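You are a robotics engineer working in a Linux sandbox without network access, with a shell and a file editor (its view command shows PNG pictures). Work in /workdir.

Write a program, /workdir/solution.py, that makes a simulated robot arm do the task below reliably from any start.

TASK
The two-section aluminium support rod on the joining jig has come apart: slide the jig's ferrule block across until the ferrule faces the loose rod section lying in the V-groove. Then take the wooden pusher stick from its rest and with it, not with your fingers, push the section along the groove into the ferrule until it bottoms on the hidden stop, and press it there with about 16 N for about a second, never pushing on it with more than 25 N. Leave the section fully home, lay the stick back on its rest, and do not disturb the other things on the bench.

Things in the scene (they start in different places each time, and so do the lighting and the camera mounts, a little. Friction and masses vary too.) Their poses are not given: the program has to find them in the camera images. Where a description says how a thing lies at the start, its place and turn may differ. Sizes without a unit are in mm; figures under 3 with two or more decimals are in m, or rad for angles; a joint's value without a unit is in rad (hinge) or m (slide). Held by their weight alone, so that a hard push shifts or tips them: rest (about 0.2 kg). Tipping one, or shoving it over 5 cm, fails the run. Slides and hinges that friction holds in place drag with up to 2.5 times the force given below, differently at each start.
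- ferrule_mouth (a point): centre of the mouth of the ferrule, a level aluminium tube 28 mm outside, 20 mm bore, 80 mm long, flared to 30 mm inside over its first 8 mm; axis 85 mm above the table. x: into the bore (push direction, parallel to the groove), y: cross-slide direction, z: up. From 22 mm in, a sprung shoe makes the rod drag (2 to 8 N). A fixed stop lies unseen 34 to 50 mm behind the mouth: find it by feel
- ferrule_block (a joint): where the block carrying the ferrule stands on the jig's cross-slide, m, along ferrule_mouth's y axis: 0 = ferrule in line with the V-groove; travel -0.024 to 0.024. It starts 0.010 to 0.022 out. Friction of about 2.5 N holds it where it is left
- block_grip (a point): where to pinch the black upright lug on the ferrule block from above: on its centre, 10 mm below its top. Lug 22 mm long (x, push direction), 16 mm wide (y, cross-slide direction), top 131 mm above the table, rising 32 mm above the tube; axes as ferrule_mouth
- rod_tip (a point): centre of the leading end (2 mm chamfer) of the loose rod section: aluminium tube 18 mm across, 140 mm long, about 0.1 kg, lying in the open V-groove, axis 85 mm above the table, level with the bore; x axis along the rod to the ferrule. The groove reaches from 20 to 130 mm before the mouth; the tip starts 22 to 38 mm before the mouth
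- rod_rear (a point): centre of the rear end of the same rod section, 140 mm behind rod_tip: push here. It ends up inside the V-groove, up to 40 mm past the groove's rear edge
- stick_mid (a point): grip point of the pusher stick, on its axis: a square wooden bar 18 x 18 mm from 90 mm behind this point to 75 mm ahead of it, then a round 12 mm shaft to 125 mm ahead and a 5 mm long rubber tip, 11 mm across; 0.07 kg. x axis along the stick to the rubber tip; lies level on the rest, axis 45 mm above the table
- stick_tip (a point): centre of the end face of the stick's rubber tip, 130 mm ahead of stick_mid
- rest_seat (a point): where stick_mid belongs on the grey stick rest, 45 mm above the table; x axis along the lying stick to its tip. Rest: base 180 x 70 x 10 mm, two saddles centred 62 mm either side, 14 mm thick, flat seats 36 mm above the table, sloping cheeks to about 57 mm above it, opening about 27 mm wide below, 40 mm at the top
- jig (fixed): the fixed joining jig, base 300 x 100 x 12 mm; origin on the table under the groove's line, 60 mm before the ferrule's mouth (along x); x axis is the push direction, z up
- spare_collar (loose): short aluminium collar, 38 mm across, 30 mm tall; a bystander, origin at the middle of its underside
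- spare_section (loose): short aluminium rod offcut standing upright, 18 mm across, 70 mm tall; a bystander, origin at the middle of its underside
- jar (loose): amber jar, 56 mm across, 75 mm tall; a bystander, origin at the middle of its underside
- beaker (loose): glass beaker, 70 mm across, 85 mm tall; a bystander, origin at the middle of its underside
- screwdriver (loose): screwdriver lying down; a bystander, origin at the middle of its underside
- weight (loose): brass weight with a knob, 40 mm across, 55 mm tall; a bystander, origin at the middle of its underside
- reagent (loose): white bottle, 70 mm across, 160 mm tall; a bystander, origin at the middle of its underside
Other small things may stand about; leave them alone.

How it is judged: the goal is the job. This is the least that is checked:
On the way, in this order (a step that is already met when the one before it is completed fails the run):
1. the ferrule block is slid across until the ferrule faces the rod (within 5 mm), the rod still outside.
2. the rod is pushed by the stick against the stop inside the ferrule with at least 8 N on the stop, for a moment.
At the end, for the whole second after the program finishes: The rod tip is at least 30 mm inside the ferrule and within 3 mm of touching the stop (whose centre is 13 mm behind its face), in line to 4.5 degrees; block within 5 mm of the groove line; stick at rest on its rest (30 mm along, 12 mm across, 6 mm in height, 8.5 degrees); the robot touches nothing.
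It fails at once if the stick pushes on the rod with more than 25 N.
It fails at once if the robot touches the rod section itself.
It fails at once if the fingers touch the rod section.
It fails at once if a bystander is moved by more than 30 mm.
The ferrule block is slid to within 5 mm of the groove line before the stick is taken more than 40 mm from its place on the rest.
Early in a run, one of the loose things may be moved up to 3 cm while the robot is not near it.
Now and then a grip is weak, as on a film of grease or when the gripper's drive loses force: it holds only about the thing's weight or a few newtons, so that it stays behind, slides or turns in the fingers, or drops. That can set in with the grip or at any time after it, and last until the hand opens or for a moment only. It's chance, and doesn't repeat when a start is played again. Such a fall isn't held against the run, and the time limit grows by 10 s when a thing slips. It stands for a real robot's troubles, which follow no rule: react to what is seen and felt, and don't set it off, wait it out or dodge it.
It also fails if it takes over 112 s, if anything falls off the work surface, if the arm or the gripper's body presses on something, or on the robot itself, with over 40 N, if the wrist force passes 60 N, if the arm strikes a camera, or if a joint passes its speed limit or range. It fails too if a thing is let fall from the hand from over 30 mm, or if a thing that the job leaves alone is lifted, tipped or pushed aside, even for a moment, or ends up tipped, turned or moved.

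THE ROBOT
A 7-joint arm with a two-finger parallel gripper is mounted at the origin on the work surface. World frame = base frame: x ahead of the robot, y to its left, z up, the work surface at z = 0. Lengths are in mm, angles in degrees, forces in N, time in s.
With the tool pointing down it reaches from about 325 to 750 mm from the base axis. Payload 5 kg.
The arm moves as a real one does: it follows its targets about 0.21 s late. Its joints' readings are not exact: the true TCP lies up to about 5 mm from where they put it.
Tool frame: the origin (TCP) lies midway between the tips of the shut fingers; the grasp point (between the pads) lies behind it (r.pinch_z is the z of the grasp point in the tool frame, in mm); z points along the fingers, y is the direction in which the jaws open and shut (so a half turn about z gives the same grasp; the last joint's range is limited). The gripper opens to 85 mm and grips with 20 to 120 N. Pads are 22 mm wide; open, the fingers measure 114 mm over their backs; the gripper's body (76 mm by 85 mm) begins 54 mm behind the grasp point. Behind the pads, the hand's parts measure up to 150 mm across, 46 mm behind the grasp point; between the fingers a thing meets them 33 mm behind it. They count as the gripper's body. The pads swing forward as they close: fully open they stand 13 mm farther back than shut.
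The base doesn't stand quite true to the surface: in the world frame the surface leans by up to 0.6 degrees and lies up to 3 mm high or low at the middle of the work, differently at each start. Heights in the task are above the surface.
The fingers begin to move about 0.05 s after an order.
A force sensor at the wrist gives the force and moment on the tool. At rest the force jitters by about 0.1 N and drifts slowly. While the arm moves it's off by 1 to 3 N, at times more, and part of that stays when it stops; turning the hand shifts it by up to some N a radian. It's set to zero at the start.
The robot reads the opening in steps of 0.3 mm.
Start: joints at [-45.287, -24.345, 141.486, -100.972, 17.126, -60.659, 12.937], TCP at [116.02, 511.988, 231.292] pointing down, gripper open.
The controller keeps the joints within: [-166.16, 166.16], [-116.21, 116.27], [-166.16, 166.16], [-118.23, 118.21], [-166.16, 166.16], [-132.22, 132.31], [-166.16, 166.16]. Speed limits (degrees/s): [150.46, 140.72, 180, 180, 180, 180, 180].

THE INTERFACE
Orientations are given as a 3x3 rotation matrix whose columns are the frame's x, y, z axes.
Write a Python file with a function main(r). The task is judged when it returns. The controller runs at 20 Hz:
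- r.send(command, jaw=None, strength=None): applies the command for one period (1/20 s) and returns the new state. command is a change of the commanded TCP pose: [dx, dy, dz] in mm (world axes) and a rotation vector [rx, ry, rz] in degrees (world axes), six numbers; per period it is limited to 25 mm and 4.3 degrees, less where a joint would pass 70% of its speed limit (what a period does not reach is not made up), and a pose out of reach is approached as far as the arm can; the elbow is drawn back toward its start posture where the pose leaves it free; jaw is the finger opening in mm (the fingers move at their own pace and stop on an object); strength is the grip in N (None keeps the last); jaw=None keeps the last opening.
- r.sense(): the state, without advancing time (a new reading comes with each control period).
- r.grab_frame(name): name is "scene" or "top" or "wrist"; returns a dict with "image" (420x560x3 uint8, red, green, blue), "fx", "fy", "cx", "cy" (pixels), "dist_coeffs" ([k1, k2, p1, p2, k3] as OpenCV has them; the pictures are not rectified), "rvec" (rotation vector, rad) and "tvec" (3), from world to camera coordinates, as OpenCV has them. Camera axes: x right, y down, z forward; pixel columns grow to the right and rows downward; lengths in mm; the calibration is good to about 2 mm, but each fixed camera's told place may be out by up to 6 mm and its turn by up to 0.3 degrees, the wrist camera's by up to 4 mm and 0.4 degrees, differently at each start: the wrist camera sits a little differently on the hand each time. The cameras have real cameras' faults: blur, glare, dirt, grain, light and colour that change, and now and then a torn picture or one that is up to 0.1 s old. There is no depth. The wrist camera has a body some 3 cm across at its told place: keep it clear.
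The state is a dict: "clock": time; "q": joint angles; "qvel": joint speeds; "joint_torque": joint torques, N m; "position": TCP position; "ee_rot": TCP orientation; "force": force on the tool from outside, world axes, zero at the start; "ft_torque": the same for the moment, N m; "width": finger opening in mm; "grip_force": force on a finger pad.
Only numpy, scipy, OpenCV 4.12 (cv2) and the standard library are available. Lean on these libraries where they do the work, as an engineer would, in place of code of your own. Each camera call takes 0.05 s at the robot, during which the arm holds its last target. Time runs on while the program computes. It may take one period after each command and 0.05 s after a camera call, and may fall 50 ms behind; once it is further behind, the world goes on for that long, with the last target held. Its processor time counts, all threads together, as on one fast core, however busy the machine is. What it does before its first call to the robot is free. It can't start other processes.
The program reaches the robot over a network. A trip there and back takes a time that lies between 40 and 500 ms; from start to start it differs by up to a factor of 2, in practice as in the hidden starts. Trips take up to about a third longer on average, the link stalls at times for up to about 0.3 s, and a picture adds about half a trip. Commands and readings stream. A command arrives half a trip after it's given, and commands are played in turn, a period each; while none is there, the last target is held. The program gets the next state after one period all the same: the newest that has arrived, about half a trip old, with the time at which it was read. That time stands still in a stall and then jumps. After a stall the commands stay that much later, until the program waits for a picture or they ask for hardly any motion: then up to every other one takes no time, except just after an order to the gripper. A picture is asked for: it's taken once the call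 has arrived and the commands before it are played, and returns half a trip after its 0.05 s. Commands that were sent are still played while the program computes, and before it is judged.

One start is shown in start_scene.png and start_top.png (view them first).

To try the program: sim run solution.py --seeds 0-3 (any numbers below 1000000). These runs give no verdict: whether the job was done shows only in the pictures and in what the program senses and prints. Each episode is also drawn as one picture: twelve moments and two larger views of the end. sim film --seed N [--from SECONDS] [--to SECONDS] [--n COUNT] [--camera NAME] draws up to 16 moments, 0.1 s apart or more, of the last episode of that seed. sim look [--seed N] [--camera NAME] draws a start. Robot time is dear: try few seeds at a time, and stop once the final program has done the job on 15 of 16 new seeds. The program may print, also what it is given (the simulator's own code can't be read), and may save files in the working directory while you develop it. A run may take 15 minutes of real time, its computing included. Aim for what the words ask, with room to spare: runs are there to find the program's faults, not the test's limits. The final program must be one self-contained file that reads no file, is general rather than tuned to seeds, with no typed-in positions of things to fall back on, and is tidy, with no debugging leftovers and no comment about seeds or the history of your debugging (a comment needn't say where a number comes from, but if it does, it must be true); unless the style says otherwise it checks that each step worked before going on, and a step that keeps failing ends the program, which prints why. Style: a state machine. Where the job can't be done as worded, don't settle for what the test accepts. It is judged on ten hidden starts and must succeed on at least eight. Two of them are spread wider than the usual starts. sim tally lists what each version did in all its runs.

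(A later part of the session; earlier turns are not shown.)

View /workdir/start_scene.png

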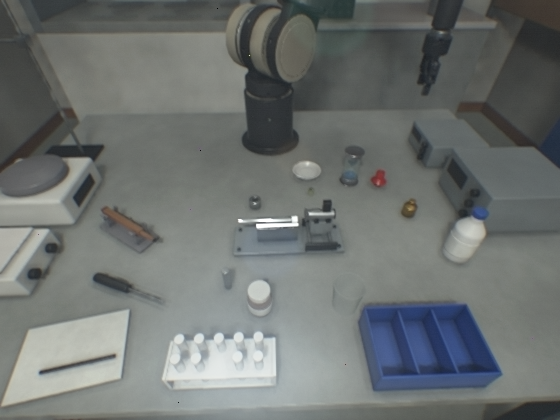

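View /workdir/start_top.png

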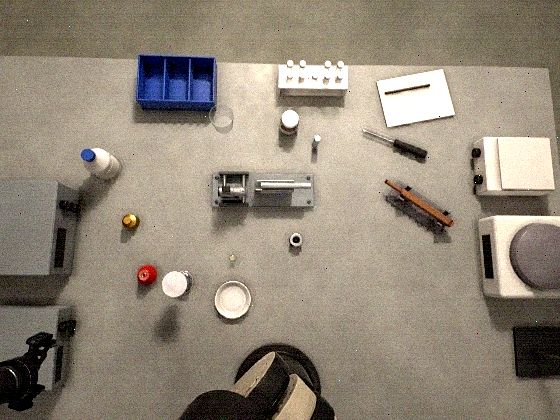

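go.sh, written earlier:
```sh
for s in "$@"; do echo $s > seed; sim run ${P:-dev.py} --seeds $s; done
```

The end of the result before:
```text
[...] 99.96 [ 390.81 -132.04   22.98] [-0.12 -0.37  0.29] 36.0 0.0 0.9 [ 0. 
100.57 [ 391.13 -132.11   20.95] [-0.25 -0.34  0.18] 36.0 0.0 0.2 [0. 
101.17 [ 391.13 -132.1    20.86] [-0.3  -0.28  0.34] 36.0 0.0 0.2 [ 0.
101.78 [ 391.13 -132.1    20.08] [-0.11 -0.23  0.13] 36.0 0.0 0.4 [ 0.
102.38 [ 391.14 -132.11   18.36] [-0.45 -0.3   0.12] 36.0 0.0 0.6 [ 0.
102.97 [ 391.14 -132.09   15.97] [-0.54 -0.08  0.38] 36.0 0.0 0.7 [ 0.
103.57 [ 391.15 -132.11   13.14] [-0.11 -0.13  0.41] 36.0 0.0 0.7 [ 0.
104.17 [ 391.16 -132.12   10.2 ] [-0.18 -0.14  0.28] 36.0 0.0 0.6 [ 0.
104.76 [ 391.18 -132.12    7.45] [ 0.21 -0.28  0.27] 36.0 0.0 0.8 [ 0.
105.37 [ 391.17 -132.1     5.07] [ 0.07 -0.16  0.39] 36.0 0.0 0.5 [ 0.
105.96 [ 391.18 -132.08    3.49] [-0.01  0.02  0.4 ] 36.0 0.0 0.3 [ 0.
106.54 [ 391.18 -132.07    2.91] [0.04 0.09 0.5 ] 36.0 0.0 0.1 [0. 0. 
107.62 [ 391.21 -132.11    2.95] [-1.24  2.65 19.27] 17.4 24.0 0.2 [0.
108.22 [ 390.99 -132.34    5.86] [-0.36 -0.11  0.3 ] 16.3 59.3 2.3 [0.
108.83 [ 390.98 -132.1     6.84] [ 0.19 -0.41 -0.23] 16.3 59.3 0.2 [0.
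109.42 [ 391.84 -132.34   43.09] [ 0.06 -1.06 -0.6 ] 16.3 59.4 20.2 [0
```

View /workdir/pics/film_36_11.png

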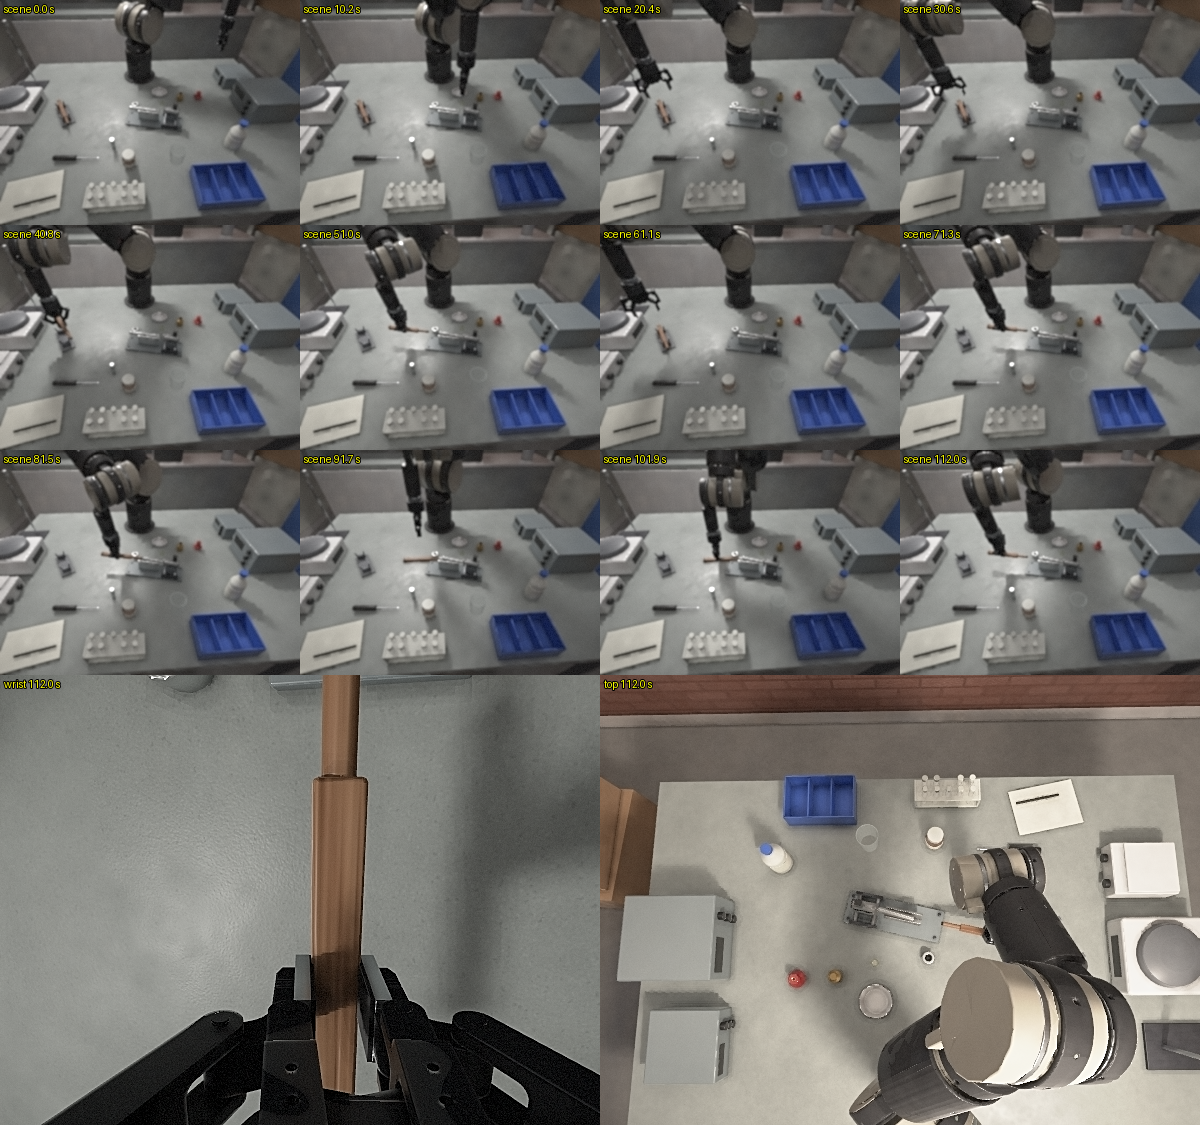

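```bash
cd /workdir && cat -n solution.py | sed -n 1,400p
```

```bash
cd /workdir && cat -n solution.py | sed -n 401,900p
```

```bash
cd /workdir && cat go.sh dev.py devf.py pf.py; sim tally
```

```text
     1	"""Rejoin the support rod: line up the ferrule, push the rod home with the stick, lay the stick back.
     2	
     3	The fixed cameras say roughly where the jig and the stick are, the wrist camera measures them, and
     4	the wrist force finds the hidden stop. Job holds the state machine. Units: mm, degrees, N, s.
     5	"""
     6	import cv2
     7	import numpy as np
     8	from scipy import ndimage
     9	from scipy.optimize import differential_evolution, least_squares
    10	from scipy.spatial import ConvexHull
    11	from scipy.spatial.transform import Rotation
    12	
    13	cv2.setNumThreads(1)
    14	
    15	PERIOD = 0.05
    16	UP = np.array([0.0, 0.0, 1.0])
    17	REACH = (325.0, 750.0)
    18	# In the start posture joint 1 runs out when the hand is much farther than this in this direction.
    19	SHOULDER_SIDE, SHOULDER_REACH = (0.24, -0.97), 415.0
    20	# The elbow meets its stop when the wrist is nearer the base axis than this (joint 2 negative, positive).
    21	WRIST_CLEARANCE, WRIST_BEHIND_TCP = (480.0, 545.0), 373.0
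    22	FINGERTIP_X, FINGERTIP_Z = 8.7, -14.0    # corner of an open fingertip's outline, tool frame
    23	CAMERA_SIDE = -12.0                      # the hand stands this far aside to put its camera over a line
    24	
    25	# The jig's frame: on the table under the lined-up ferrule's mouth, x the push direction.
    26	SCREWS = np.array([(x, y, 12.0) for x in (-181.0, 91.0) for y in (-36.0, 36.0)])
    27	LUG_X, LUG_TOP, LUG_WIDTH = 55.0, 131.0, 16.0
    28	ROD_HEIGHT, ROD_LENGTH = 85.0, 140.0
    29	
    30	# The stick's frame: at its grip point, x toward the rubber tip.
    31	STICK_TIP, SEAT_HEIGHT, BENCH_HEIGHT = 130.0, 45.0, 9.0
    32	# The wood as it looks in the pictures, a little slimmer and longer than it is. In poor light it
    33	# seems to end at the dark band near its rear.
    34	STICK_REAR, STICK_BAND = -90.4, -78.5
    35	STICK_SHAFT = np.array([(x, 5.5 * np.cos(a), 5.5 * np.sin(a))
    36	                        for x in (70.0, 125.4) for a in np.radians(range(0, 360, 30))])
    37	
    38	# Gripping. Closing drags the pads downward, so the grip is light until the stick is off its support.
    39	OPEN, AJAR, EMPTY = 85.0, 36.0, 10.0
    40	LIGHT_GRIP, FIRM_GRIP = 20.0, 55.0
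    41	CARRY_HEIGHT = 112.0
    42	
    43	# Pushing. A depth is how far the rod's tip is inside the ferrule, given the stick is against the rod.
    44	START_DEPTH, CREEP_DEPTH, LAST_DEPTH = -50.0, 28.0, 57.0
    45	PRESS_FORCE, CONTACT_FORCE = 17.0, 12.0
    46	STIFFNESS = 9.0    # N/mm, a little over what the arm shows against the stop
    47	CREEP_STEP = 0.13
    48	
    49	
    50	class Failure(Exception):
    51	    """The job cannot go on; the message says why."""
    52	
    53	
    54	# ---------------------------------------------------------------- poses (4 x 4 matrices)
    55	
    56	def pose(x=0.0, y=0.0, z=0.0, yaw=0.0, pitch=0.0, roll=0.0):
    57	    frame = np.eye(4)
    58	    frame[:3, :3] = Rotation.from_euler("ZYX", [yaw, pitch, roll], degrees=True).as_matrix()
    59	    frame[:3, 3] = x, y, z
    60	    return frame
    61	
    62	
    63	def numbers(frame):
    64	    """The inverse of pose(): x, y, z, yaw, pitch, roll."""
    65	    return np.r_[frame[:3, 3], Rotation.from_matrix(frame[:3, :3]).as_euler("ZYX", degrees=True)]
    66	
    67	
    68	def hand(x, y, z):
    69	    """A hand that points down, with its camera toward +x."""
    70	    return pose(x, y, z, roll=180.0)
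    71	
    72	
    73	def place(frame, points):
    74	    return np.asarray(points, float) @ frame[:3, :3].T + frame[:3, 3]
    75	
    76	
    77	def at_height(frame, z):
    78	    return pose(z=z - frame[2, 3]) @ frame
    79	
    80	
    81	def levelled(frame):
    82	    return pose(*numbers(frame)[:4])
    83	
    84	
    85	inv = np.linalg.inv
    86	
    87	
    88	# ---------------------------------------------------------------- vision
    89	
    90	class View:
    91	    """One undistorted picture with its camera; shift corrects the camera's told place."""
    92	
    93	    def __init__(self, frame, shift=0.0):
    94	        self.K = np.array([[frame["fx"], 0, frame["cx"]], [0, frame["fy"], frame["cy"]], [0, 0, 1]])
    95	        self.R = cv2.Rodrigues(np.asarray(frame["rvec"], float))[0]
    96	        self.eye = shift - self.R.T @ np.ravel(frame["tvec"])
    97	        maps = cv2.initUndistortRectifyMap(self.K, np.asarray(frame["dist_coeffs"], float), None, self.K,
    98	                                           frame["image"].shape[1::-1], cv2.CV_32FC1)
    99	        colour = cv2.remap(frame["image"], *maps, cv2.INTER_LINEAR, borderMode=cv2.BORDER_REPLICATE)
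   100	        self.colour = cv2.GaussianBlur(colour.astype(np.float32), (0, 0), 0.8)
   101	
   102	    def relief(self):
   103	        """Brightness against the neighbourhood, in units of the local contrast."""
   104	        grey = self.colour.mean(axis=2)
   105	        detail = grey - cv2.GaussianBlur(grey, (0, 0), 12)
   106	        return detail / np.sqrt(cv2.blur(detail ** 2, (81, 81)) + 36)
   107	
   108	    def orange(self):
   109	        """How much redder than blue each pixel is, the bench taken as grey: in light, and as a share."""
   110	        bench = np.median(self.colour[::8, ::8].reshape(-1, 3), axis=0) + 1
   111	        red, blue = (self.colour[..., c] * (bench.mean() / bench[c]) for c in (0, 2))
   112	        return (red ** 2 - blue ** 2) / 32, np.maximum(red - blue, 0) / (red + blue + 30)
   113	
   114	    def project(self, points):
   115	        p = (points - self.eye) @ (self.K @ self.R).T
   116	        return p[..., :2] / np.maximum(p[..., 2:], 1.0)
   117	
   118	    def sample(self, image, points):
   119	        return cv2.remap(image, self.project(points).astype(np.float32), None, cv2.INTER_LINEAR)
   120	
   121	
   122	def probes(start, end, count, step):
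   123	    """Pairs of points (high, low): the low ones lie in a row, each high one a step from its low one."""
   124	    low = np.linspace(start, end, count)
   125	    return np.stack([low + step, low], axis=1)
   126	
   127	
   128	def edge_probes(start, end, count, outward):
   129	    """Probes across the edge of a dark thing."""
   130	    return probes(np.subtract(start, outward), np.subtract(end, outward), count, np.multiply(outward, 2))
   131	
   132	
   133	def screw_probes(screws, directions, inner=0.0):
   134	    """Probes from an inner radius on each dark screw head out to the base around it."""
   135	    ways = [np.array([np.cos(a), np.sin(a), 0]) for a in np.linspace(0, 2 * np.pi, directions, endpoint=False)]
   136	    return np.array([(screw + 9 * way, screw + inner * way) for screw in screws for way in ways])
   137	
   138	
   139	def jig_probes():
   140	    """Dark screws, rear edge and side plates; bright rod and rails."""
   141	    rows = [screw_probes(SCREWS, 6), probes((-198, -40, 12), (-198, 40, 12), 3, (7, 0, 0))]
   142	    for side in (1, -1):
   143	        rows += [probes((-150, y * side, 85), (-45, y * side, 85), 4, (0, -y * side, 0)) for y in (12, 26)]
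   144	        rows += [probes((8, 47 * side, 40), (74, 47 * side, 40), count, step)
   145	                 for count, step in ((5, (0, 12 * side, 0)), (3, (-100, -10 * side, 0)))]
   146	        rows += [probes((x + 10 * side, -32, 40), (x + 10 * side, 32, 40), 2, (-10 * side, 0, 0))
   147	                 for x in (13, 69)]
   148	    return np.concatenate(rows)
   149	
   150	
   151	def stick_probes(z):
   152	    """Orange along the stick, not beside it or past its ends."""
   153	    rows = [probes((-80, y, z), (115, y, z), 9, (0, -y, 0)) for y in (-24, 24)]
   154	    return np.concatenate(rows + [probes((-106, 0, z), (-100, 0, z), 2, (22, 0, 0)),
   155	                                  probes((135, 0, z), (141, 0, z), 2, (-22, 0, 0))])
   156	
   157	
   158	def search(views, images, pairs, step=4.0, margin=56):
   159	    """Try the probes at every place and heading in the arm's reach; return (score, pose), best first."""
   160	    xs, ys = (np.arange(low - margin * step, REACH[1] + margin * step, step) for low in (200.0, -REACH[1]))
   161	    x, y = np.meshgrid(xs, ys, indexing="ij")
   162	    rows, cols = len(xs) - 2 * margin, len(ys) - 2 * margin
   163	    points, yaws = pairs.reshape(-1, 3), np.arange(-180, 180, 2.5)
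   164	    layers = [{z: np.tanh(view.sample(image, np.dstack([x, y, np.full_like(x, z)]))) for z in set(points[:, 2])}
   165	              for view, image in zip(views, images)]
   166	    score = np.zeros((len(yaws), rows, cols), np.float32)
   167	    for total, yaw in zip(score, yaws):
   168	        cells = np.rint(place(pose(yaw=yaw), points) / step).astype(int) + margin
   169	        for layer in layers:
   170	            cuts = [layer[z][i:i + rows, j:j + cols] for (i, j, _), z in zip(cells, points[:, 2])]
   171	            total += cv2.dilate(sum(cuts[::2]) - sum(cuts[1::2]), np.ones((3, 3)))
   172	    x, y = (a[margin:-margin, margin:-margin] for a in (x, y))
   173	    best = score.max(axis=0) * (np.abs(np.hypot(x, y) - np.mean(REACH)) < np.ptp(REACH) / 2 + 30)
   174	    found = []
   175	    for _ in range(3):
   176	        cell = np.unravel_index(best.argmax(), best.shape)
   177	        yaw = yaws[score[(slice(None), *cell)].argmax()]
   178	        found.append((best[cell] / len(pairs) / len(views), pose(x[cell], y[cell], 0, yaw)))
   179	        best[np.hypot(x - x[cell], y - y[cell]) < 50] = 0
   180	    return found
   181	
   182	
   183	def fit_probes(view, image, pairs, frame, ranges):
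   184	    """Shift and turn the frame within +-ranges (x, y, z, yaw) for the most contrast on the probes.
   185	
   186	    Returns the new frame and the contrast on each probe.
   187	    """
   188	    points = pairs.reshape(-1, 3)
   189	
   190	    def contrast(trials):
   191	        turns = Rotation.from_euler("z", trials[3][:, None], degrees=True).as_matrix()
   192	        values = view.sample(image, place(frame, points @ turns.transpose(0, 2, 1) + trials[:3].T[:, None]))
   193	        return values[:, ::2] - values[:, 1::2]
   194	
   195	    best = differential_evolution(lambda trials: -np.arcsinh(contrast(trials)).mean(axis=1),
   196	                                  [(-r, r) for r in ranges], strategy="randtobest1bin", popsize=30, maxiter=70,
   197	                                  tol=2e-4, seed=0, polish=False, vectorized=True, updating="deferred").x
   198	    return frame @ pose(*best), contrast(best[:, None])[0]
   199	
   200	
   201	def measure_mount(view, tool, opening):
   202	    """The wrist camera's true place less its told place, in the tool frame, from the open fingertips."""
   203	    rows = []
   204	    for side in (1, -1):
   205	        x, y, z = FINGERTIP_X, side * opening / 2, FINGERTIP_Z
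   206	        rows.append(edge_probes((x - 18, y, z), (x - 3, y, z), 10, (0, -0.6 * side, 0)))
   207	        rows.append(edge_probes((x, y + side, z), (x, y + 6 * side, z), 5, (0.6, 0, 0)))
   208	    seen, contrast = fit_probes(view, view.relief(), np.concatenate(rows), tool, (7, 7, 7, 0))
   209	    return -(inv(tool) @ seen)[:3, 3], np.median(contrast)
   210	
   211	
   212	def measure_jig(view, guess):
   213	    """The jig's frame, and the contrast on its second faintest screw."""
   214	    relief = view.relief()
   215	    rough, _ = fit_probes(view, relief, jig_probes(), guess, (28, 28, 8, 7))
   216	    jig, contrast = fit_probes(view, cv2.GaussianBlur(relief, (0, 0), 1.5), screw_probes(SCREWS, 12), rough, (5, 5, 8, 1.5))
   217	    return jig, np.sort(np.quantile(contrast.reshape(len(SCREWS), -1), 0.25, axis=1))[1]
   218	
   219	
   220	def measure_jig_rear(view, jig):
   221	    """The jig's frame, shifted to where its rear screws are seen, and the contrast on the fainter one."""
   222	    relief = cv2.GaussianBlur(view.relief(), (0, 0), 1.5)
   223	    seen, contrast = fit_probes(view, relief, screw_probes(SCREWS[:2], 16, 3.0), jig, (8, 8, 0, 0))
   224	    return seen, np.quantile(contrast.reshape(2, -1), 0.3, axis=1).min()
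   225	
   226	
   227	class Patch:
   228	    """The orange patch within reach of where the stick is expected, above last_row of the picture."""
   229	
   230	    def __init__(self, view, guess, reach, last_row=-3):
   231	        self.view = view
   232	        excess, share = view.orange()
   233	        scale = view.K[0, 0] / np.linalg.norm(guess[:3, 3] - view.eye)
   234	        near = np.zeros(share.shape, np.uint8)
   235	        ends = view.project(place(guess, [(-90, 0, 0), (125, 0, 0)]))
   236	        cv2.line(near, *ends.astype(int).tolist(), 1, int(2 * reach * scale))
   237	        self.window = np.zeros(share.shape, bool)
   238	        self.window[3:last_row, 3:-3] = near[3:last_row, 3:-3]
   239	
   240	        def square(mm):
   241	            return np.ones((2 * int(1 + mm * scale / 2) + 1,) * 2, np.uint8)
   242	
   243	        typical = np.sort((share * self.window).ravel())[-int(500 * scale ** 2) - 1]
   244	        core = cv2.morphologyEx(np.uint8(share > max(0.28 * typical, 0.04)), cv2.MORPH_OPEN, square(2))
   245	        # The edge lies halfway between the levels on its two sides, whatever glare adds to both.
   246	        low, high = (extreme(excess, np.ones((9, 9))) for extreme in (cv2.erode, cv2.dilate))
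   247	        level = (excess - low) / (high - low + 1) - 0.5
   248	        mask = cv2.dilate(core, np.ones((3, 3))) & (level > 0) | cv2.erode(core, np.ones((7, 7)))
   249	        mask = cv2.morphologyEx(mask, cv2.MORPH_CLOSE, square(7))
   250	        pieces, _ = ndimage.label(ndimage.binary_fill_holes(mask) & self.window)
   251	        sizes = np.bincount(pieces[pieces > 0], minlength=1)
   252	        self.mask = sizes[pieces] > 0.15 * sizes.max()
   253	        rim = self.mask & ~ndimage.binary_erosion(self.mask) & ndimage.binary_erosion(self.window)
   254	        slope = np.stack([g[rim] for g in np.gradient(level)[::-1]], axis=1)
   255	        to_edge = -level[rim][:, None] * slope / (np.sum(slope ** 2, axis=1, keepdims=True) + 1e-4)
   256	        self.rim = np.argwhere(rim)[:, ::-1] + np.clip(to_edge, -1, 1)
   257	        self.seen = len(self.rim) > 30
   258	        self.rear = STICK_REAR
   259	
   260	    def axis(self, z):
   261	        """The level pose at height z that lies along the patch, tip either way."""
   262	        rays = np.c_[self.rim, np.ones(len(self.rim))] @ inv(self.view.K @ self.view.R).T
   263	        points = (self.view.eye + rays * (z - self.view.eye[2]) / rays[:, 2:])[:, :2]
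   264	        dx, dy, x, y = cv2.fitLine(np.float32(points), cv2.DIST_HUBER, 0, 0.01, 0.01).ravel()
   265	        middle = pose(x, y, z, np.degrees(np.arctan2(dy, dx)))
   266	        return [middle @ pose(yaw=yaw) @ pose(-17.5) for yaw in (0, 180)]
   267	
   268	    def corners(self, stick, shift):
   269	        """Where the corners of the stick's bar and of its shaft would fall in the picture."""
   270	        bar = [(x, y, z) for x in (self.rear, 75) for y in (-8.6, 8.6) for z in (-8.6, 8.6)]
   271	        return [self.view.project(place(stick, part)) + shift for part in (bar, STICK_SHAFT)]
   272	
   273	    def distances(self, stick, shift, bloom):
   274	        """Signed distance of each rim point from the outline that the stick would have."""
   275	        sides = [ConvexHull(part, qhull_options="QJ").equations for part in self.corners(stick, shift)]
   276	        return np.min([(self.rim @ s[:, :2].T + s[:, 2]).max(axis=1) for s in sides], axis=0) - bloom
   277	
   278	    def overlap(self, stick, shift):
   279	        drawn = np.zeros(self.mask.shape, np.uint8)
   280	        for part in self.corners(stick, shift):
   281	            cv2.fillConvexPoly(drawn, cv2.convexHull(np.rint(part).astype(np.int32)), 1)
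   282	        drawn = (drawn > 0) & self.window
   283	        return (drawn & self.mask).sum() / max((drawn | self.mask).sum(), 1)
   284	
   285	
   286	def fit_stick(patches, guess, spread):
   287	    """Fit the stick to its patch in the wrist view and, if given too, in the scene view.
   288	
   289	    spread: how far x, y, z, yaw, pitch, roll and the outline's swelling in pixels may plausibly differ
   290	    from the guess. The scene picture may shift as a whole, so that its calibration matters little.
   291	    Returns how well the stick covers each patch (0 to 1), and its pose.
   292	    """
   293	    patches = [patch for patch in patches if patch.seen]
   294	    spread = np.r_[spread, 1.0, 3.0, 3.0]
   295	
   296	    def model(v):
   297	        return guess @ pose(*v[:6]), ((0.0, v[6]), (v[8:], v[7]))
   298	
   299	    def residuals(v, tolerance):
   300	        stick, extras = model(v)
   301	        errors = [patch.distances(stick, *extra) / tolerance for patch, extra in zip(patches, extras)]
   302	        robust = [np.sign(e) * np.sqrt(np.log1p(e ** 2) * 80 / len(e)) * tolerance for e in errors]
   303	        return np.concatenate(robust + [0.5 * v / spread])
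   304	
   305	    v = np.zeros(len(spread))
   306	    for tolerance in (10.0, 1.0):
   307	        v = least_squares(residuals, v, x_scale=spread, args=(tolerance,), ftol=1e-4, max_nfev=20).x
   308	    stick, extras = model(v)
   309	    return [patch.overlap(stick, extra[0]) for patch, extra in zip(patches, extras)], stick
   310	
   311	
   312	def search_stick(views, heights):
   313	    """The stick's rough pose from the fixed cameras; of its two headings, the one the wrist reaches best."""
   314	    images = [5 * view.orange()[1] for view in views]
   315	    found = [(*search(views, images, stick_probes(z))[0], z) for z in heights]
   316	    _, stick, z = max(found, key=lambda item: item[0])
   317	    easy = np.arctan2(stick[1, 3], stick[0, 3]) + np.radians(45)
   318	    if stick[:2, 0] @ (np.cos(easy), np.sin(easy)) < 0:
   319	        stick = stick @ pose(35, yaw=180)
   320	    return at_height(stick, z)
   321	
   322	
   323	def locate_stick(wrist, scene, guess):
   324	    """Measure a stick that lies below the wrist camera. Returns the overlap with its patch, and its pose.
   325	
   326	    Its height comes from its length in the picture. Given a scene view, it may be found leaning.
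   327	    """
   328	    def off_support(frame):
   329	        return min(abs(frame[2, 3] - height) for height in (BENCH_HEIGHT, SEAT_HEIGHT))
   330	
   331	    close = Patch(wrist, guess, 55)
   332	    if not close.seen:
   333	        return 0.0, guess
   334	    level = (30, 30, 20, 10, 0.4, 0.4, 1.0)
   335	    (overlap,), stick = max((fit_stick([close], start, level) for start in close.axis(guess[2, 3])),
   336	                            key=lambda fit: fit[0])
   337	    if scene:
   338	        overlaps, leaning = fit_stick([close, Patch(scene, stick, 50)], stick, (30, 30, 20, 10, 20, 3, 1.0))
   339	        if len(overlaps) == 2 and overlaps[1] > 0.4 and abs(numbers(leaning)[4]) > 6:
   340	            return overlaps[0], leaning
   341	    close.rear = STICK_BAND
   342	    _, cut_short = fit_stick([close], stick, level)
   343	    return overlap, cut_short if off_support(cut_short) + 5 < off_support(stick) else stick
   344	
   345	
   346	def held_patch(wrist, tool, grip):
   347	    """The part of a held stick that shows ahead of the fingers."""
   348	    return Patch(wrist, tool @ grip, 25, int(wrist.project(place(tool, (22, 0, -22)))[1]))
   349	
   350	
   351	def locate_held_stick(wrist, tool, grip):
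   352	    """The stick in the tool frame, if it is between the fingers about as gripped; otherwise None.
   353	
   354	    Only its right half counts: the left edge is seen along a side face, and shifts with the light.
   355	    """
   356	    close = held_patch(wrist, tool, grip)
   357	    close.rim = close.rim[close.rim[:, 0] > wrist.project(place(tool @ grip, (50, 2, 9)))[0]]
   358	    if len(close.rim) < 30:
   359	        return None
   360	    (overlap,), stick = fit_stick([close], tool @ grip, (30, 0.01, 10, 0.01, 10, 0.01, 0.01))
   361	    return inv(tool) @ stick if overlap > 0.65 else None
   362	
   363	
   364	def locate_slipped_stick(wrist, scene, tool, grip):
   365	    """The stick in the tool frame, when it may have slid and turned far between the fingers."""
   366	    close, fits = held_patch(wrist, tool, grip), [([0.0], tool @ grip)]
   367	    for pitch in (-50, -20, 0, 20, 50) if close.seen else ():
   368	        start = tool @ grip @ pose(pitch=pitch)
   369	        fits.append(fit_stick([close, Patch(scene, start, 60)], start, (30, 0.3, 2, 0.5, 20, 0.1, 1.0)))
   370	    return inv(tool) @ max(fits, key=lambda fit: sum(fit[0]))[1]
   371	
   372	
   373	# ---------------------------------------------------------------- the arm
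   374	
   375	class Arm:
   376	    """Streams straight moves to the robot and keeps track of the commanded pose."""
   377	
   378	    def __init__(self, robot):
   379	        self.robot = robot
   380	        self.state = robot.sense()
   381	        self.target = self.tool
   382	        self.mount_error = np.zeros(3)
   383	        self.lag = 0.0    # from giving a command to reading its effect
   384	
   385	    @property
   386	    def tool(self):
   387	        frame = np.eye(4)
   388	        frame[:3, :3], frame[:3, 3] = self.state["ee_rot"], self.state["position"]
   389	        return frame
   390	
   391	    @property
   392	    def force(self):
   393	        return np.asarray(self.state["force"], float)
   394	
   395	    def step(self, target, **gripper):
   396	        shift, spin = self.gap(self.target, target)
   397	        self.state = self.robot.send(np.r_[shift, spin], **gripper)
   398	        self.target = target
   399	
   400	    @staticmethod
```

```text
   401	    def gap(start, end):
   402	        return end[:3, 3] - start[:3, 3], Rotation.from_matrix(end[:3, :3] @ start[:3, :3].T).as_rotvec(degrees=True)
   403	
   404	    def wait(self, seconds):
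   405	        """Hold the target; return the mean force meanwhile."""
   406	        forces = []
   407	        for _ in range(round(seconds / PERIOD)):
   408	            self.step(self.target)
   409	            forces.append(self.force)
   410	        return np.mean(forces, axis=0)
   411	
   412	    def glide(self, goal, speed=250.0, stop=None, arc=False):
   413	        """Send a smooth move that peaks at the speed: straight, or on an arc about the base.
   414	
   415	        Returns False if stop() cut it short.
   416	        """
   417	        start = self.target
   418	        shift, spin = self.gap(start, goal)
   419	        radii = np.hypot(*start[:2, 3]), np.hypot(*goal[:2, 3])
   420	        length = np.linalg.norm(shift)
   421	        seconds = max(1.5 * length / speed, 1.5 * np.linalg.norm(spin) / 60, np.sqrt(length / 150))
   422	        for u in np.linspace(0, 1, int(seconds / PERIOD) + 2)[1:]:
   423	            part = u * u * (3 - 2 * u)
   424	            target = np.eye(4)
   425	            target[:3, :3] = Rotation.from_rotvec(part * spin, degrees=True).as_matrix() @ start[:3, :3]
   426	            target[:3, 3] = start[:3, 3] + part * shift
   427	            if arc:
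   428	                target[:2, 3] *= np.interp(part, (0, 1), radii) / np.hypot(*target[:2, 3])
   429	            self.step(target)
   430	            if stop and stop():
   431	                return False
   432	        return True
   433	
   434	    def settle(self):
   435	        """Wait for the arm to stand at its target. If it comes to rest elsewhere, that is the new target."""
   436	        begun, places = self.state["clock"], {}
   437	        while True:
   438	            self.step(self.target)
   439	            places[self.state["clock"]] = self.state["position"]
   440	            last, waited = list(places.values())[-4:], self.state["clock"] - begun
   441	            if (len(last) == 4 and np.ptp(last, axis=0).max() < 0.3) or waited > 3.0:
   442	                shift, spin = self.gap(self.tool, self.target)
   443	                if np.linalg.norm(shift) < 1.2 and np.linalg.norm(spin) < 0.3:
   444	                    return True
   445	                if waited > self.lag + 0.7:
   446	                    self.target = self.tool
   447	                    return False
   448	
   449	    def move(self, goal, speed=250.0, arc=False):
   450	        for _ in range(3):
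   451	            self.glide(goal, speed, arc=arc)
   452	            if self.settle():
   453	                return
   454	        raise Failure(f"the arm cannot reach {np.round(numbers(goal)[:4])}")
   455	
   456	    def feel_down(self, goal, speed):
   457	        """Go down slowly; on touching something, draw back and return False."""
   458	        free = self.wait(0.1)
   459	
   460	        def touched():
   461	            return (self.force - free)[2] > 4
   462	
   463	        if self.glide(goal, speed, touched):
   464	            self.settle()
   465	        if not touched():
   466	            return True
   467	        self.step(pose(z=4) @ self.tool)
   468	        return False
   469	
   470	    def jaws(self, opening, strength):
   471	        """Order the fingers and wait until they have arrived or stopped on something; return the opening."""
   472	        begun, widths = self.state["clock"], {}
   473	        self.step(self.target, jaw=opening, strength=strength)
   474	        while self.state["clock"] - begun < 2.5 and abs(self.state["width"] - opening) > 2:
   475	            self.step(self.target)
   476	            widths[self.state["clock"]] = self.state["width"]
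   477	            last = list(widths.values())[-4:]
   478	            if self.state["clock"] - begun > self.lag + 0.2 and len(last) == 4 and np.ptp(last) < 0.4:
   479	                break
   480	        return self.state["width"]
   481	
   482	    def look(self, camera):
   483	        shift = self.tool[:3, :3] @ self.mount_error if camera == "wrist" else 0.0
   484	        return View(self.robot.grab_frame(camera), shift)
   485	
   486	    def emptied(self):
   487	        return self.state["width"] < EMPTY
   488	
   489	
   490	# ---------------------------------------------------------------- the job
   491	
   492	class Job:
   493	    """The state machine. Each state does one step, checks it and returns the next state."""
   494	
   495	    MOST_VISITS = 6
   496	
   497	    def __init__(self, robot):
   498	        self.arm = Arm(robot)
   499	        self.home = self.arm.target
   500	        self.jig_guesses = []
   501	        self.jig = None           # the jig's frame
   502	        self.stick = None         # where the stick lies, as last seen
   503	        self.seat = None          # where it belongs on the rest
   504	        self.grip_places = (0.0, 25.0, -12.0)    # along the stick, in the order they are tried
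   505	        self.grip = None          # the stick in the tool frame, as gripped
   506	        self.grip_seen = None     # the same as the wrist camera saw it then
   507	        self.aim = 4.0            # the stick's tip rides this far above the rod's axis, clear of the groove
   508	        self.roll = None          # of the hand about the stick while pushing
   509	        self.free_force = None    # the force reading with the stick touching nothing
   510	        self.pressed = False
   511	
   512	    def run(self):
   513	        state, visits = self.survey, {}
   514	        while state:
   515	            name = state.__name__
   516	            visits[name] = visits.get(name, 0) + 1
   517	            if visits[name] > self.MOST_VISITS:
   518	                raise Failure(f"step '{name}' keeps failing")
   519	            self.say(name)
   520	            state = state()
   521	
   522	    def say(self, text):
   523	        print(f"{self.arm.state['clock']:6.1f} s  {text}")
   524	
   525	    # ---- the jig
   526	
   527	    def survey(self):
   528	        """Calibrate the wrist camera on the fingers, and find jig and stick in the fixed cameras."""
   529	        arm = self.arm
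   530	        views = [arm.look("top"), arm.look("scene")]
   531	        # The two pictures took about three trips; the arm itself follows a quarter of a second late.
   532	        arm.lag = np.clip(arm.robot.sense()["clock"] - arm.state["clock"], 0.5, 1.8) / 2 + 0.25
   533	        arm.mount_error = np.zeros(3)
   534	        fits = [measure_mount(arm.look("wrist"), arm.tool, arm.state["width"]) for _ in range(2)]
   535	        arm.wait(PERIOD)
   536	        if min(contrast for _, contrast in fits) < 0.5 or np.linalg.norm(fits[0][0] - fits[1][0]) > 1.5:
   537	            self.say("the fingertips were not seen clearly")
   538	            return self.survey
   539	        arm.mount_error = (fits[0][0] + fits[1][0]) / 2
   540	        self.jig_guesses = [frame for _, frame in search(views, [v.relief() for v in views], jig_probes())]
   541	        self.stick = search_stick(views, [SEAT_HEIGHT])
   542	        return self.turn_shoulder if self.stick[:2, 3] @ SHOULDER_SIDE > SHOULDER_REACH else self.find_jig
   543	
   544	    def turn_shoulder(self):
   545	        """Bring joint 2 to its positive side, since in the start posture the stick is out of reach.
   546	
   547	        The controller takes only tool poses, so the hand sweeps up and tilts, which leads the upper
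   548	        arm over the vertical, and comes down again farther out.
   549	        """
   550	        arm = self.arm
   551	        arm.glide(self.home)
   552	        arm.glide(pose(170, 415, 520, 80) @ hand(0, 0, 0) @ pose(pitch=21, roll=43), 300)
   553	        arm.glide(pose(500, 340, 300, 80) @ hand(0, 0, 0), 300)
   554	        return self.find_jig if arm.state["q"][1] > 0 else self.turn_shoulder
   555	
   556	    def find_jig(self):
   557	        """Measure the jig from above the likeliest place; two pictures have to agree."""
   558	        guess, fits = self.jig_guesses.pop(0), []
   559	        self.arm.move(guess @ hand(3, CAMERA_SIDE, 215), arc=True)
   560	        for _ in range(4):
   561	            jig, contrast = measure_jig(self.arm.look("wrist"), guess)
   562	            self.say(f"DBG {numbers(jig)[:4]} {contrast:.2f} {numbers(inv(guess) @ jig)[:4]}")
   563	            if contrast < 0.3:
   564	                continue
   565	            fit = numbers(inv(guess) @ jig)[:4]
   566	            for other in fits:
   567	                if np.all(np.abs(fit - other) < (1.5, 1.5, 2.5, 0.6)):
   568	                    self.jig = guess @ pose(*(fit + other) / 2)
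   569	                    return self.slide_block
   570	            fits.append(fit)
   571	        self.say("no jig here")
   572	        if not self.jig_guesses:
   573	            raise Failure("the jig was not found")
   574	        return self.find_jig
   575	
   576	    def slide_block(self):
   577	        """Straddle the lug's whole travel and close slowly: the jaws slide the block onto the groove line."""
   578	        arm = self.arm
   579	        arm.step(arm.target, jaw=OPEN, strength=LIGHT_GRIP)
   580	        arm.move(self.jig @ hand(LUG_X, 0, LUG_TOP + 5), 150)
   581	        arm.move(self.jig @ hand(LUG_X, 0, LUG_TOP - 18), 60)
   582	        for opening in np.arange(OPEN - 15, LUG_WIDTH, -2.0):
   583	            arm.step(arm.target, jaw=opening)
   584	        width = arm.jaws(0, LIGHT_GRIP)
   585	        self.say(f"DBG width {width} {arm.force}")
   586	        arm.jaws(AJAR, LIGHT_GRIP)
   587	        if abs(width - LUG_WIDTH) > 2:
   588	            self.say(f"the jaws stopped at {width:.0f} mm, not on the centred lug")
   589	            arm.jaws(OPEN, LIGHT_GRIP)
   590	            return self.slide_block
   591	        arm.glide(at_height(arm.target, 190))
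   592	        return self.measure_stick
   593	
   594	    # ---- the stick
   595	
   596	    def find_stick(self):
   597	        """The stick is not where it was thought to be: rise and search the bench for it."""
   598	        arm = self.arm
   599	        arm.step(arm.target, jaw=OPEN, strength=LIGHT_GRIP)
   600	        arm.move(at_height(arm.target, 250))
   601	        self.stick = search_stick([arm.look("top"), arm.look("scene")], [BENCH_HEIGHT, SEAT_HEIGHT])
   602	        return self.measure_stick
   603	
   604	    def measure_stick(self):
   605	        """Measure the stick from above, and decide whether it needs picking up."""
   606	        arm = self.arm
   607	        for _ in range(3):
   608	            viewpoint = at_height(levelled(self.stick), 190) @ hand(26, CAMERA_SIDE, 0)
   609	            arm.step(arm.target, jaw=OPEN)
   610	            arm.move(viewpoint, arc=True)
   611	            handled = self.seat is not None
   612	            overlap, stick = locate_stick(arm.look("wrist"), arm.look("scene") if handled else None, self.stick)
   613	            self.say(f"DBG {numbers(stick)} {overlap:.2f}")
   614	            if overlap < 0.4:
   615	                break
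   616	            shift, spin = arm.gap(levelled(self.stick), levelled(stick))
   617	            self.stick = stick
   618	            if overlap < 0.72 or np.linalg.norm(shift[:2]) > 20 or np.linalg.norm(spin) > 15:
   619	                continue
   620	            if not handled:
   621	                self.seat = levelled(stick)
   622	            if self.pressed and self.seated():
   623	                self.say("done: the rod is home and the stick is on its rest")
   624	                return None
   625	            return self.pick_stick
   626	        self.say("the stick was not seen clearly")
   627	        return self.find_stick
   628	
   629	    def seated(self):
   630	        return np.all(np.abs(numbers(inv(self.seat) @ self.stick)[:5]) < (20, 9, 5, 6, 6))
   631	
   632	    def pick_stick(self):
   633	        """Take the stick near the fingertips, so that they will pass over the things on the bench."""
   634	        arm = self.arm
   635	        stick = pose(*numbers(self.stick)[:5])
   636	        grasp = hand(self.grip_places[0], 0, -13 if stick[2, 3] > 30 else -5)
   637	        arm.step(arm.target, jaw=AJAR, strength=LIGHT_GRIP)
   638	        if self.seated():
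   639	            arm.move(stick @ pose(z=30) @ grasp, 200)
   640	            arm.move(stick @ grasp, 60)
   641	        else:
   642	            arm.move(stick @ pose(z=max(30, 70 - stick[2, 3])) @ grasp, 200)
   643	            if not (arm.feel_down(stick @ pose(z=18) @ grasp, 15) and arm.feel_down(stick @ grasp, 5)):
   644	                self.say("something is in the way of the fingers; trying another place on the stick")
   645	                self.grip_places = np.roll(self.grip_places, -1)
   646	                return self.let_go
   647	        if not 14 < arm.jaws(0, LIGHT_GRIP) < 22:
   648	            self.say("the fingers did not close on the stick")
   649	            return self.let_go
   650	        self.grip = inv(grasp)
   651	        self.grip_seen = self.stick_in_hand()
   652	        arm.glide(pose(z=4) @ arm.target, 40)
   653	        arm.step(arm.target, strength=FIRM_GRIP)
   654	        arm.wait(arm.lag + 0.1)
   655	        if self.grip_seen is None or arm.state["grip_force"] < (LIGHT_GRIP + FIRM_GRIP) / 2:
   656	            self.say("the grip is not sound")
   657	            arm.step(arm.target, strength=LIGHT_GRIP)
   658	            arm.glide(pose(z=-2) @ arm.target)
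   659	            return self.let_go
   660	        arm.glide(at_height(stick, CARRY_HEIGHT) @ grasp, 150, arm.emptied)
   661	        return self.lay_stick if self.pressed else self.line_up
   662	
   663	    def stick_in_hand(self):
   664	        """The stick in the tool frame as the wrist camera sees it, or None."""
   665	        arm, seen = self.arm, None
   666	        for _ in range(2):
   667	            if seen is None and not arm.emptied():
   668	                seen = locate_held_stick(arm.look("wrist"), arm.tool, self.grip)
   669	        return seen
   670	
   671	    def grip_holds(self):
   672	        """Whether the stick still sits in the fingers as it did when gripped. A slip has to show twice."""
   673	        for _ in range(2):
   674	            seen = self.stick_in_hand()
   675	            if seen is None:
   676	                break
   677	            change = inv(self.grip_seen) @ seen
   678	            slid, _, sunk = place(change, (75, 0, 0)) - (75, 0, 0)
   679	            self.say(f"DBG slip {slid:.1f} {sunk:.1f} {numbers(change)[4]:.1f}")
   680	            if abs(slid) < 3 and abs(sunk) < 10 and abs(numbers(change)[4]) < 9:
   681	                return True
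   682	        self.say("the stick has slipped in the fingers")
   683	        return False
   684	
   685	    def let_go(self):
   686	        arm = self.arm
   687	        arm.jaws(AJAR, LIGHT_GRIP)
   688	        arm.glide(arm.target @ pose(z=-45))
   689	        return self.measure_stick
   690	
   691	    def lay_stick(self):
   692	        """Carry the stick to its rest and set it down, allowing for any slip in the fingers."""
   693	        arm = self.arm
   694	        arm.glide(at_height(self.seat, CARRY_HEIGHT) @ inv(self.grip), 200, arm.emptied, arc=True)
   695	        arm.settle()
   696	        goal, self.stick = pose(z=2.5) @ self.seat @ inv(self.grip), self.seat
   697	        if not self.grip_holds():
   698	            if arm.emptied():
   699	                return self.find_stick
   700	            held = locate_slipped_stick(arm.look("wrist"), arm.look("scene"), arm.tool, self.grip)
   701	            x, _, z, _, pitch, _ = numbers(inv(self.grip) @ held)
   702	            self.say(f"it has slid {x:.0f} mm, risen {z:.0f} mm and turned {pitch:.0f} degrees")
   703	            tilt = np.clip(pitch, -25, 25)
   704	            clearance = min(5 + 69 * np.sin(np.radians(abs(pitch - tilt))), 22)
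   705	            goal = pose(z=clearance) @ self.seat @ inv(self.grip @ pose(x, 0, z, 0, tilt))
   706	            arm.glide(pose(z=CARRY_HEIGHT - SEAT_HEIGHT) @ goal, 100)
   707	        arm.step(arm.target, strength=LIGHT_GRIP)    # so that it yields if it meets the rest early
   708	        arm.move(goal, 60)
   709	        return self.let_go
   710	
   711	    # ---- the push
   712	
   713	    def push_pose(self, depth, rise=0.0):
   714	        """The hand's pose for a depth, rolled about the stick as far as keeps the elbow off its stop."""
   715	        def at(depth, rise, roll):
   716	            stick = pose(depth - ROD_LENGTH - STICK_TIP, 0, ROD_HEIGHT + self.aim + rise, roll=roll)
   717	            return self.jig @ stick @ inv(self.grip)
   718	
   719	        def shortfall(roll):
   720	            wrists = [place(at(end, 0, roll), (0, 0, -WRIST_BEHIND_TCP)) for end in (START_DEPTH, LAST_DEPTH)]
   721	            nearest = min(np.hypot(x, y) for x, y, _ in wrists)
   722	            return max(WRIST_CLEARANCE[int(self.arm.state["q"][1] > 0)] - nearest, 0)
   723	
   724	        if self.roll is None:
   725	            self.roll = min(sorted(range(-18, 19), key=abs), key=shortfall)
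   726	        return at(depth, rise, self.roll)
   727	
   728	    def depth(self):
   729	        return place(inv(self.jig) @ self.arm.target @ self.grip, (STICK_TIP, 0, 0))[0] + ROD_LENGTH
   730	
   731	    def push_force(self):
   732	        return (self.free_force - self.arm.force) @ self.jig[:3, 0]
   733	
   734	    def line_up(self):
   735	        """Bring the stick in line behind the rod."""
   736	        arm = self.arm
   737	        if not arm.glide(self.push_pose(START_DEPTH, CARRY_HEIGHT - ROD_HEIGHT), 200, arm.emptied, arc=True):
   738	            self.say("the stick is not in the hand")
   739	            return self.find_stick
   740	        arm.move(self.push_pose(START_DEPTH), 100)
   741	        if not self.grip_holds():
   742	            return self.withdraw
   743	        self.free_force = arm.wait(0.2)
   744	        return self.sight
   745	
   746	    def sight(self):
   747	        """Start the rod moving, and correct the aim on the jig's rear before the stick enters the groove."""
   748	        arm = self.arm
   749	        arm.move(self.push_pose(-4), 50)
   750	        fits = [measure_jig_rear(arm.look("wrist"), self.jig) for _ in range(2)]
   751	        self.say(f"DBG rear {[(numbers(inv(self.jig) @ j)[:2], round(float(c), 2)) for j, c in fits]}")
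   752	        (first, _), (second, _) = fits
   753	        if min(contrast for _, contrast in fits) > 0.3 and np.linalg.norm(arm.gap(first, second)[0]) < 1.5:
   754	            self.jig = second
   755	            arm.glide(self.push_pose(min(self.depth(), -4) - 2))
   756	        else:
   757	            self.say("the rear screws are not clear; keeping the aim taken from above")
   758	        return self.advance
   759	
   760	    def advance(self):
   761	        """Push the rod along the groove and into the ferrule, to just short of the nearest possible stop."""
   762	        arm = self.arm
   763	
   764	        def trouble():
   765	            return arm.emptied() or self.push_force() > CONTACT_FORCE
   766	
   767	        if arm.glide(self.push_pose(CREEP_DEPTH), 14, trouble):
   768	            arm.settle()
   769	            return self.press
   770	        if not arm.emptied():
   771	            self.say("the push is blocked short of the stop; the next try will be higher")
   772	            self.aim += 2.0
   773	        return self.withdraw
   774	
   775	    def press(self):
   776	        """Creep on until the stop is felt, and hold the pressing force for a second.
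   777	
   778	        No more travel is ever on its way to the arm than the missing force leaves room for.
   779	        """
   780	        arm = self.arm
   781	        steps, checked, held_since, begun = [], -np.inf, None, arm.state["clock"]
   782	        fresh = True
   783	        while arm.state["clock"] - begun < 35 and self.depth() < LAST_DEPTH and not arm.emptied():
   784	            force, clock = self.push_force(), arm.state["clock"]
   785	            if force < CONTACT_FORCE and self.depth() > checked + 9:
   786	                arm.wait(0.3)
   787	                if not self.grip_holds():
   788	                    return self.withdraw
   789	                steps, checked = [], self.depth()
   790	                arm.wait(PERIOD)
   791	                continue
   792	            if abs(force - PRESS_FORCE) > 1.3:
   793	                held_since = None
   794	            elif held_since is None:
   795	                held_since = clock
   796	            elif clock - held_since > 0.8:
   797	                self.say(f"pressed with {force:.1f} N, {self.depth() - force / STIFFNESS:.0f} mm in")
   798	                self.pressed = True
   799	                return self.withdraw
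   800	            room = (PRESS_FORCE - force) / STIFFNESS - sum(steps[-round(arm.lag / PERIOD):])
   801	            steps.append(np.clip(room, -CREEP_STEP, CREEP_STEP) if fresh else 0.0)
   802	            arm.step(arm.target @ pose(steps[-1]))
   803	            fresh = arm.state["clock"] > clock
   804	        self.say("the stop was not felt")
   805	        return self.withdraw
   806	
   807	    def withdraw(self):
   808	        """Draw the stick back out of the groove and lift it."""
   809	        arm = self.arm
   810	        if arm.emptied():
   811	            return self.find_stick
   812	        clear = min(self.depth(), -5.0 if self.pressed else START_DEPTH)
   813	        arm.glide(self.push_pose(clear), 100)
   814	        arm.glide(self.push_pose(clear, CARRY_HEIGHT - ROD_HEIGHT), 100)
   815	        return self.lay_stick
   816	
   817	
   818	def main(r):
   819	    job = Job(r)
   820	    try:
   821	        job.run()
   822	    except Failure as failure:
   823	        job.say(f"stopped: {failure}")
```

```text
for s in "$@"; do echo $s > seed; sim run ${P:-dev.py} --seeds $s; done
import sys; sys.path.insert(0,'/workdir')
import numpy as np, solution
from rec import Rec
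np.set_printoptions(precision=2,suppress=True,linewidth=200)
def main(r):
    r=Rec(r); job=solution.Job(r)
    try: job.run()
    except solution.Failure as f: print('STOP',f)
    finally: print('mount',job.arm.mount_error,'lag',job.arm.lag,'q4',min(s['q'][3] for s in r.states)); r.save({'mount':job.arm.mount_error,'jig':job.jig,'seat':job.seat})
# fault injection for testing recovery: opens the jaws a little at a chosen moment
import sys; sys.path.insert(0,'/workdir')
import numpy as np, solution, dev
from solution import *
where,n0,dur,op=open('/workdir/fault').read().split();n0=int(n0);dur=int(dur);op=float(op)
class J(solution.Job):
    def __init__(s,r):
        super().__init__(r);s.n=None;s.used=False;send=r.send
        def f(c,jaw=None,strength=None):
            if s.n is not None:
                s.n+=1
                if s.n==n0: jaw=op;print('FAULT',s.arm.state['clock'])
                if s.n==n0+dur: jaw=0;s.n=None
            return send(c,jaw=jaw,strength=strength)
        r.send=f
    def say(s,t):
        if t==where and not s.used: s.used=True;s.n=0
        super().say(t)
solution.Job=J
main=dev.main
from solution import *
import pickle,sys
np.set_printoptions(precision=1,suppress=True,linewidth=200)
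fr,st,cm,ex=pickle.load(open(f'd/run_{sys.argv[1]}.pkl','rb'));J=inv(ex['jig'])
a,b,k=float(sys.argv[2]),float(sys.argv[3]),int(sys.argv[4])
for s in st[::k]:
    if a<=s['clock']<=b: print(round(s['clock'],2),place(J,s['position'])+(270,0,-72),J[:3,:3]@s['force'],J[:3,:3]@s['ft_torque']*10,round(s['width'],1))
version 1, ex1.py: 1 runs, on seeds 0; peak wrist force 0 N, highest fall 0 mm, largest shift of a thing to be left alone 0 mm
version 2, ex2.py: 1 runs, on seeds 0; peak wrist force 2 N, highest fall 0 mm, largest shift of a thing to be left alone 0 mm
version 3, ex3.py: 16 runs, on seeds 1-16; peak wrist force 0 N, highest fall 0 mm, largest shift of a thing to be left alone 0 mm
version 4, ex4.py: 1 runs, on seeds 0; peak wrist force 60 N, highest fall 0 mm, largest shift of a thing to be left alone 0 mm
version 5, ex4.py: 1 runs, on seeds 1; peak wrist force 38 N, highest fall 0 mm, largest shift of a thing to be left alone 0 mm
version 6, dev.py: 2 runs, on seeds 2; peak wrist force 78 N, highest fall 0 mm, largest shift of a thing to be left alone 0 mm
version 7, dev.py: 1 runs, on seeds 2; peak wrist force 10 N, highest fall 0 mm, largest shift of a thing to be left alone 0 mm
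version 8, dev.py: 4 runs, on seeds 2-4,8; peak wrist force 61 N, highest fall 2 mm, largest shift of a thing to be left alone 0 mm
version 9, devt.py: 3 runs, on seeds 3-5; peak wrist force 25 N, highest fall 0 mm, largest shift of a thing to be left alone 0 mm
version 10, devg.py: 4 runs, on seeds 6-9; peak wrist force 18 N, highest fall 3 mm, largest shift of a thing to be left alone 0 mm
version 11, devf.py: 2 runs, on seeds 10-11; peak wrist force 33 N, highest fall 64 mm, largest shift of a thing to be left alone 2 mm
The program as it stands hasn't run.
```

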